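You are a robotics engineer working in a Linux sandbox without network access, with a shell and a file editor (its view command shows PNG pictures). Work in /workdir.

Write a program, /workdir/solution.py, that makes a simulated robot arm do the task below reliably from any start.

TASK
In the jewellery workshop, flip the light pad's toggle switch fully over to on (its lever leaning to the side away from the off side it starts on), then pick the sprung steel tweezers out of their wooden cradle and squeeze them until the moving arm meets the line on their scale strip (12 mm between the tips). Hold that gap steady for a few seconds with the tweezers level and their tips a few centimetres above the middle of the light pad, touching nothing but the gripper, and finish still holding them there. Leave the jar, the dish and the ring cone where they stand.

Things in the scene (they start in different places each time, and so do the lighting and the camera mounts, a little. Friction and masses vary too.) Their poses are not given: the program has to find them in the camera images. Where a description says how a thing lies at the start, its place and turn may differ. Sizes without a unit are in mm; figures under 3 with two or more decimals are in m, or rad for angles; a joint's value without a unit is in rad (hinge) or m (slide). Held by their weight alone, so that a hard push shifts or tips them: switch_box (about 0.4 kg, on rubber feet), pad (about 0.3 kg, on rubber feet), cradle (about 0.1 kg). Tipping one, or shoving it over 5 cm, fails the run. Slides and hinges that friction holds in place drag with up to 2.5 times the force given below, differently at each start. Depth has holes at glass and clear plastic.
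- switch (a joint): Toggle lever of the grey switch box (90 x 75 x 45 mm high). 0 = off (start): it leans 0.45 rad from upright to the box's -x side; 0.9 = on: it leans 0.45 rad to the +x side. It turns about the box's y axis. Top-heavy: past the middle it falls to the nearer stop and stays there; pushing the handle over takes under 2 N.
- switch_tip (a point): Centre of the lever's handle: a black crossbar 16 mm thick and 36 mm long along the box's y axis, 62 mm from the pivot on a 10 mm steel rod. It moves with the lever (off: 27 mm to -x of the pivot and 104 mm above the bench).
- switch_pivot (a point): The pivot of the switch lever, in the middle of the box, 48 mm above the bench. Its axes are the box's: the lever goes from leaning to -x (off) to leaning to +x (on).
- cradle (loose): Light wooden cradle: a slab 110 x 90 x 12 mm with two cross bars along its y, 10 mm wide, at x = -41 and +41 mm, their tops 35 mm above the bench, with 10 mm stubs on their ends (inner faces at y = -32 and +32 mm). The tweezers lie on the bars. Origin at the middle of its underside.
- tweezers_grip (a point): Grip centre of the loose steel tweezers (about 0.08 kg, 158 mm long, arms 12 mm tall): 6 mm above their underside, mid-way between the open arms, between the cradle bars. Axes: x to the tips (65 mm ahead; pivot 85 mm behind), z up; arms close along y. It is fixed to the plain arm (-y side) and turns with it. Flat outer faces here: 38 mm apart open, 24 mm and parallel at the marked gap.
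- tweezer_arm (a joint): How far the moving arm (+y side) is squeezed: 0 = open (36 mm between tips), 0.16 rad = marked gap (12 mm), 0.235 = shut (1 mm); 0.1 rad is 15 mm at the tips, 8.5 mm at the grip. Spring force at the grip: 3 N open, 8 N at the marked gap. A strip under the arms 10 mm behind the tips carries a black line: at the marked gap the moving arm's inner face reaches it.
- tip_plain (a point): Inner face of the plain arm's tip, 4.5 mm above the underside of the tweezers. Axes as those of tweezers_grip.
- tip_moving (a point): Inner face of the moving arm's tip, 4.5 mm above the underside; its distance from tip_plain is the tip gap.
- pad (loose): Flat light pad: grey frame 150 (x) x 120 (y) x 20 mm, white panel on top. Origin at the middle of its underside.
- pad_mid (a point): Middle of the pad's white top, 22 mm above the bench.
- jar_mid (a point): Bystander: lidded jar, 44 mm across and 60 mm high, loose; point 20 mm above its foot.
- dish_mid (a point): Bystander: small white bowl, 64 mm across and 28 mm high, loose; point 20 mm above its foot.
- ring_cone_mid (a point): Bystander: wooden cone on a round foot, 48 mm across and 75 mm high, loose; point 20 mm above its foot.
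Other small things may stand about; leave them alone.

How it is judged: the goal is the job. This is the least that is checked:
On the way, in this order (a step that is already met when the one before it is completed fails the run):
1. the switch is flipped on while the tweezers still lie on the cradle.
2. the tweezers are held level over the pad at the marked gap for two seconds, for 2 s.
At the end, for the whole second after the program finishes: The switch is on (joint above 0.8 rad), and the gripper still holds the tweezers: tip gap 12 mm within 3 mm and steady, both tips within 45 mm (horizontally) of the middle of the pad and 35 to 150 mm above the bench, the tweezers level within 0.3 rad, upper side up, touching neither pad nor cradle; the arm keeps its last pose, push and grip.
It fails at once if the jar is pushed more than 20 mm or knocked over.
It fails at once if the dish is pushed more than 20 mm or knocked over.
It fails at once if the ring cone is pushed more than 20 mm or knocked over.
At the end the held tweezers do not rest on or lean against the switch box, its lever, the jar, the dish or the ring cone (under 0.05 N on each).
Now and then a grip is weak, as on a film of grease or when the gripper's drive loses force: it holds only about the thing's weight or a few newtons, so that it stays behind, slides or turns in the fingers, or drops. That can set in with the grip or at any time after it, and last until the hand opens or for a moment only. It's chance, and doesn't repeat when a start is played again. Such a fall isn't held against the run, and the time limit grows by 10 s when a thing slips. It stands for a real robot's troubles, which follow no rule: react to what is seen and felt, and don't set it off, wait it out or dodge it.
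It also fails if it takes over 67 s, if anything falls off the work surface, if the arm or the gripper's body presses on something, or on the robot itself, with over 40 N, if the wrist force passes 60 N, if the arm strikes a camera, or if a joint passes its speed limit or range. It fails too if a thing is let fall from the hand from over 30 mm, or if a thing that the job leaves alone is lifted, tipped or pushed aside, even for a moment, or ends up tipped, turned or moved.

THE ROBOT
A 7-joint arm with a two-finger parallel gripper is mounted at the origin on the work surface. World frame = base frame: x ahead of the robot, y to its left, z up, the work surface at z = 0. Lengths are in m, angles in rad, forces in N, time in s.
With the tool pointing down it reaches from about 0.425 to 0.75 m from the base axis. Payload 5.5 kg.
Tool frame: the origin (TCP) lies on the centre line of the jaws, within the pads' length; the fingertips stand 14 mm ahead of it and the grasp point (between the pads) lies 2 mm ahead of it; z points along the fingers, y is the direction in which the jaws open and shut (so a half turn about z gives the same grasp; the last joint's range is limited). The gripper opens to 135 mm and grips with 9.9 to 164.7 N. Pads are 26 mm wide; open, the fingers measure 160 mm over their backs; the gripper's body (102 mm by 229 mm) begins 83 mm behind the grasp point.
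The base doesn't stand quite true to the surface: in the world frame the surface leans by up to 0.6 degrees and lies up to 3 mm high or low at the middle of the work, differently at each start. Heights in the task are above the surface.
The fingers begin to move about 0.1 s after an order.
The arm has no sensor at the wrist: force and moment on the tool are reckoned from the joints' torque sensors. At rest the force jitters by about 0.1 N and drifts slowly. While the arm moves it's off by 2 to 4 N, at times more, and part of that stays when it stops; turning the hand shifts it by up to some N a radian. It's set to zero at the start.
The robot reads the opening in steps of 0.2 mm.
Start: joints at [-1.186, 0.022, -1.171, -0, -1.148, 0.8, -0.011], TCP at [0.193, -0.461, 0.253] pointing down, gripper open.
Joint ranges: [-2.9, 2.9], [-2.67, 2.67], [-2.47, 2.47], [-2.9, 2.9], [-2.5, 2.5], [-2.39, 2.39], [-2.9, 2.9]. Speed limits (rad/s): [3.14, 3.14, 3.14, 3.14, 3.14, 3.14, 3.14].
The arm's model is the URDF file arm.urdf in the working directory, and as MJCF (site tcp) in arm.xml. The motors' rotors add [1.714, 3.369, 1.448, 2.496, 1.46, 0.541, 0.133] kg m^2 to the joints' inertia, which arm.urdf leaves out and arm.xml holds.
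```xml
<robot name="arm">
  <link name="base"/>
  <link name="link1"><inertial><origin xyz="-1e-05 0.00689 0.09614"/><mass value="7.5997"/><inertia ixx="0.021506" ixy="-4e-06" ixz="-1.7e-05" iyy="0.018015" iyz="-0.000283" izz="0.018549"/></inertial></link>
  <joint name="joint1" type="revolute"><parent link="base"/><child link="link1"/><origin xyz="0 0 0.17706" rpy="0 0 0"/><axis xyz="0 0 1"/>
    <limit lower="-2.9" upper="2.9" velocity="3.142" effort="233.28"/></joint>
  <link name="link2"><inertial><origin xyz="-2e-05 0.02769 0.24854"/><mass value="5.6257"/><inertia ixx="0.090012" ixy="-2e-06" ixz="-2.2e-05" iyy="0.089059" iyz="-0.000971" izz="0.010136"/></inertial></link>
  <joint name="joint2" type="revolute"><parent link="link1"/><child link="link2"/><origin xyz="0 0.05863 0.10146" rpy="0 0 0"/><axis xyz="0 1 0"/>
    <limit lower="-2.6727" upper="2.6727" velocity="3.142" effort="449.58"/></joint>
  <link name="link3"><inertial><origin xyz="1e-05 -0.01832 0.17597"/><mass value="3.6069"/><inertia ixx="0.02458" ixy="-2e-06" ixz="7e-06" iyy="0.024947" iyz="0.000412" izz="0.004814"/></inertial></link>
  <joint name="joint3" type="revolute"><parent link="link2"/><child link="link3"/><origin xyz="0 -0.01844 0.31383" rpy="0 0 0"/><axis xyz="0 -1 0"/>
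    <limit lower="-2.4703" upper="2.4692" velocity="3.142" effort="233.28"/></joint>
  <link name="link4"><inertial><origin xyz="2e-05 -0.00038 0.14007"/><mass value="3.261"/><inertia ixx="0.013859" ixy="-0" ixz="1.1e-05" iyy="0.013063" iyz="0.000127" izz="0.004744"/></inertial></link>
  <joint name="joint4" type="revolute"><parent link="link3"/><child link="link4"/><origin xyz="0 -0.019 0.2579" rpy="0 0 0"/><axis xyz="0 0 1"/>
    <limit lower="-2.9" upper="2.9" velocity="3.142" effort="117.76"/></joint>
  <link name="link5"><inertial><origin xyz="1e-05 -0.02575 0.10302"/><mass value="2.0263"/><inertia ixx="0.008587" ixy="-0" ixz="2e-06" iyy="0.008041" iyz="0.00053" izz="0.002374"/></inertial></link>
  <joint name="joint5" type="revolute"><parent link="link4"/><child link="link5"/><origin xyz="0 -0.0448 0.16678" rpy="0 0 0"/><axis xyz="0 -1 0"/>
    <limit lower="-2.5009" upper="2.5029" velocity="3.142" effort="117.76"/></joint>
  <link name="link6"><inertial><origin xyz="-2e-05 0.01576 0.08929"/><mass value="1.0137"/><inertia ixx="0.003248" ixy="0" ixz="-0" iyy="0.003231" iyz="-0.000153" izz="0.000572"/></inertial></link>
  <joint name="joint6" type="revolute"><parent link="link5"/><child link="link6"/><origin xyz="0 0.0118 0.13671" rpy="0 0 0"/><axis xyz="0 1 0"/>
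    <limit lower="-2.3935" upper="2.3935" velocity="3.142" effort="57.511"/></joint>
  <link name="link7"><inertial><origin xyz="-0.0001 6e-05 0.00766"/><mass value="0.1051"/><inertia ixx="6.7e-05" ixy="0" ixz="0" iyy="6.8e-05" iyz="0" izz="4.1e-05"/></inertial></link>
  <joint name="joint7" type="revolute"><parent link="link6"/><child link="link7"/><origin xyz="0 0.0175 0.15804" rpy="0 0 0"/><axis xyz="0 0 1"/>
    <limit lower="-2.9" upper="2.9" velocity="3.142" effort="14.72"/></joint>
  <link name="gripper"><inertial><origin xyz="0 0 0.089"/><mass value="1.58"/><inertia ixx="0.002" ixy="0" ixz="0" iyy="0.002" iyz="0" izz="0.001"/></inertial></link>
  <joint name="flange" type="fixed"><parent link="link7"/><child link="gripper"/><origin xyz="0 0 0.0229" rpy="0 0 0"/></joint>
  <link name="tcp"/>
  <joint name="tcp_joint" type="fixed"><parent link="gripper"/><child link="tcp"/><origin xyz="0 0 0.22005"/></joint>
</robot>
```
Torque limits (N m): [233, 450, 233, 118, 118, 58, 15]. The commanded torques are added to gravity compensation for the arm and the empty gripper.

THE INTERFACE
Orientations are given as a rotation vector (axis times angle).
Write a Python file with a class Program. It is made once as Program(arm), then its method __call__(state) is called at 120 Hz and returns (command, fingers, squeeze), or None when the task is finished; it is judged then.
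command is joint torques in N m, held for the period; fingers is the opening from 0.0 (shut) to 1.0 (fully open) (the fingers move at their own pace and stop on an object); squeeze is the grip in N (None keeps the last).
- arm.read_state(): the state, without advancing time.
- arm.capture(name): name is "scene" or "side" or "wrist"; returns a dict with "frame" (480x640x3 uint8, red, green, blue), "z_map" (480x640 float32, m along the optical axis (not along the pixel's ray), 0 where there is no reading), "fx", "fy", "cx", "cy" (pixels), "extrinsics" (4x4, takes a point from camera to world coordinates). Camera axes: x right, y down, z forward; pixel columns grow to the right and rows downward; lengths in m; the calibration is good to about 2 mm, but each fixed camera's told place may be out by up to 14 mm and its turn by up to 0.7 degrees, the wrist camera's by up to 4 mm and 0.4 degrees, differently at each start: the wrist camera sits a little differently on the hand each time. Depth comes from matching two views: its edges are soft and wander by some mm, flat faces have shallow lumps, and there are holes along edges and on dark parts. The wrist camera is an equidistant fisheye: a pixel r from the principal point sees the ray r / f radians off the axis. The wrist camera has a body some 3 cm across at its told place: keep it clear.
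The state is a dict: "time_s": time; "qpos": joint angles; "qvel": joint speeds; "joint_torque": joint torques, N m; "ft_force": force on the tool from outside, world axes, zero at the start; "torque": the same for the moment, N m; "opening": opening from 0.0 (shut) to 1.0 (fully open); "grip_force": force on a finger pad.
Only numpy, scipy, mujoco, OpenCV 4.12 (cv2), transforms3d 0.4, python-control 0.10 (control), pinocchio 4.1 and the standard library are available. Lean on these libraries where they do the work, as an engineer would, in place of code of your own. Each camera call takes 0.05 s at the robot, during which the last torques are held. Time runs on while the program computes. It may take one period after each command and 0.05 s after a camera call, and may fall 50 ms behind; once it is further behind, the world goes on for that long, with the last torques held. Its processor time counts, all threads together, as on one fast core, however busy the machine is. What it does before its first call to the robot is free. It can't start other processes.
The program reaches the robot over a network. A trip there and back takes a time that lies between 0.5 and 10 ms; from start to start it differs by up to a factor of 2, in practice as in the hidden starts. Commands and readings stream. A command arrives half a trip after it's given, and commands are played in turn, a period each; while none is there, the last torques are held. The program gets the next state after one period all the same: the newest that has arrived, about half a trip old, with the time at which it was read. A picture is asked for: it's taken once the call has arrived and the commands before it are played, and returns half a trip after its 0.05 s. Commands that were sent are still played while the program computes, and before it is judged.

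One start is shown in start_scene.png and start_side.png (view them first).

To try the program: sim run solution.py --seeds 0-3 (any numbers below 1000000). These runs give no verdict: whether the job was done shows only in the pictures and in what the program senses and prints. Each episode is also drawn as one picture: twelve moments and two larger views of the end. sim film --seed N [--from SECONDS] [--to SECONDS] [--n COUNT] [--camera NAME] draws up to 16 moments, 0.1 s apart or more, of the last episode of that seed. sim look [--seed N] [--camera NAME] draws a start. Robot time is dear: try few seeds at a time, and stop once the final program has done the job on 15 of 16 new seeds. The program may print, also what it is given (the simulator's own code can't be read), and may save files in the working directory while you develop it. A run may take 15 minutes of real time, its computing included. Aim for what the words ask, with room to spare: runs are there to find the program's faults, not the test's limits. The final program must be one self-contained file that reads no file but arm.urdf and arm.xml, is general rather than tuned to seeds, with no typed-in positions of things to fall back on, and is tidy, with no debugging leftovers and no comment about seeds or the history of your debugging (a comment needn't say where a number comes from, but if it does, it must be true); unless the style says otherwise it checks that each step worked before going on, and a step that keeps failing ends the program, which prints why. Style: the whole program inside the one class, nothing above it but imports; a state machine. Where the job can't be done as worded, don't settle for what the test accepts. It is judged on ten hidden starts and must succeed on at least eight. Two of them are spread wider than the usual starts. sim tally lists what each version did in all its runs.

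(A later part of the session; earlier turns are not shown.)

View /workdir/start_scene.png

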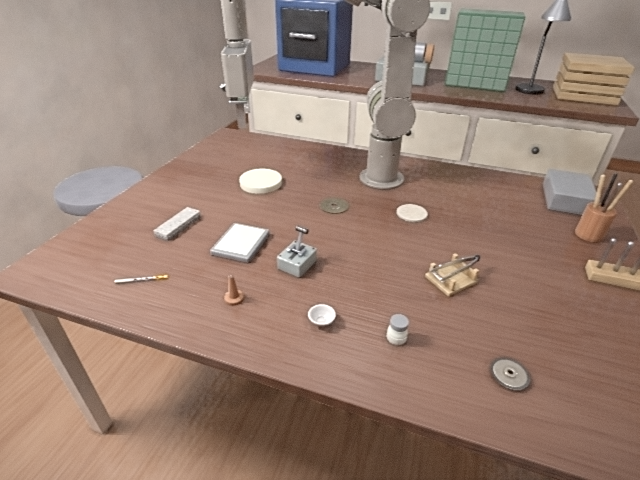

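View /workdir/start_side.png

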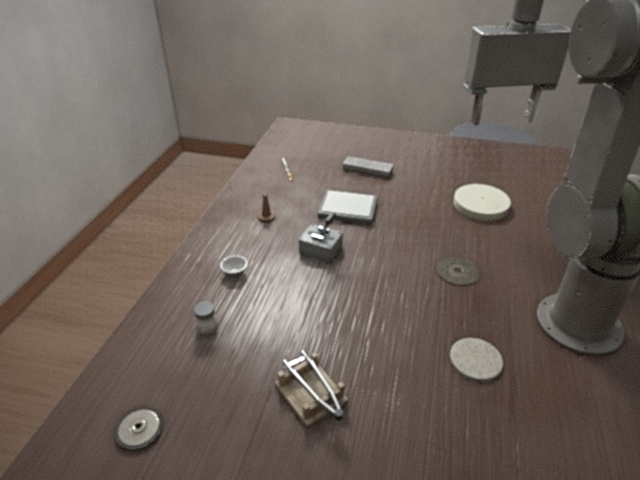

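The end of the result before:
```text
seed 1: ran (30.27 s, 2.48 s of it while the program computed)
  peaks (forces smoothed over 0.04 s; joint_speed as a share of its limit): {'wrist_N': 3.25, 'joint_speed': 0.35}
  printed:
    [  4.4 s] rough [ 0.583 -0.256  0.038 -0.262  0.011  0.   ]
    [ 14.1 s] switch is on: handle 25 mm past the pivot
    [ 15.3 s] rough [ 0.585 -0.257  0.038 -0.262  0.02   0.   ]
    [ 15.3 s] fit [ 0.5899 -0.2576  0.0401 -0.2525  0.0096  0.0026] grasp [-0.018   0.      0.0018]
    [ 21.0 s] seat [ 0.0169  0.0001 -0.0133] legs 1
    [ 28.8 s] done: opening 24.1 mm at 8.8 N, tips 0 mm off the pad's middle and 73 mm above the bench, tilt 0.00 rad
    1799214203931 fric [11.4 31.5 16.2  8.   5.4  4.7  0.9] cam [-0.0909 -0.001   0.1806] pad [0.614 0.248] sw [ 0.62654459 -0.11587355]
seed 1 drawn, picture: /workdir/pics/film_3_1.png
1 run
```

View /workdir/pics/film_3_1.png

View /workdir/p.png

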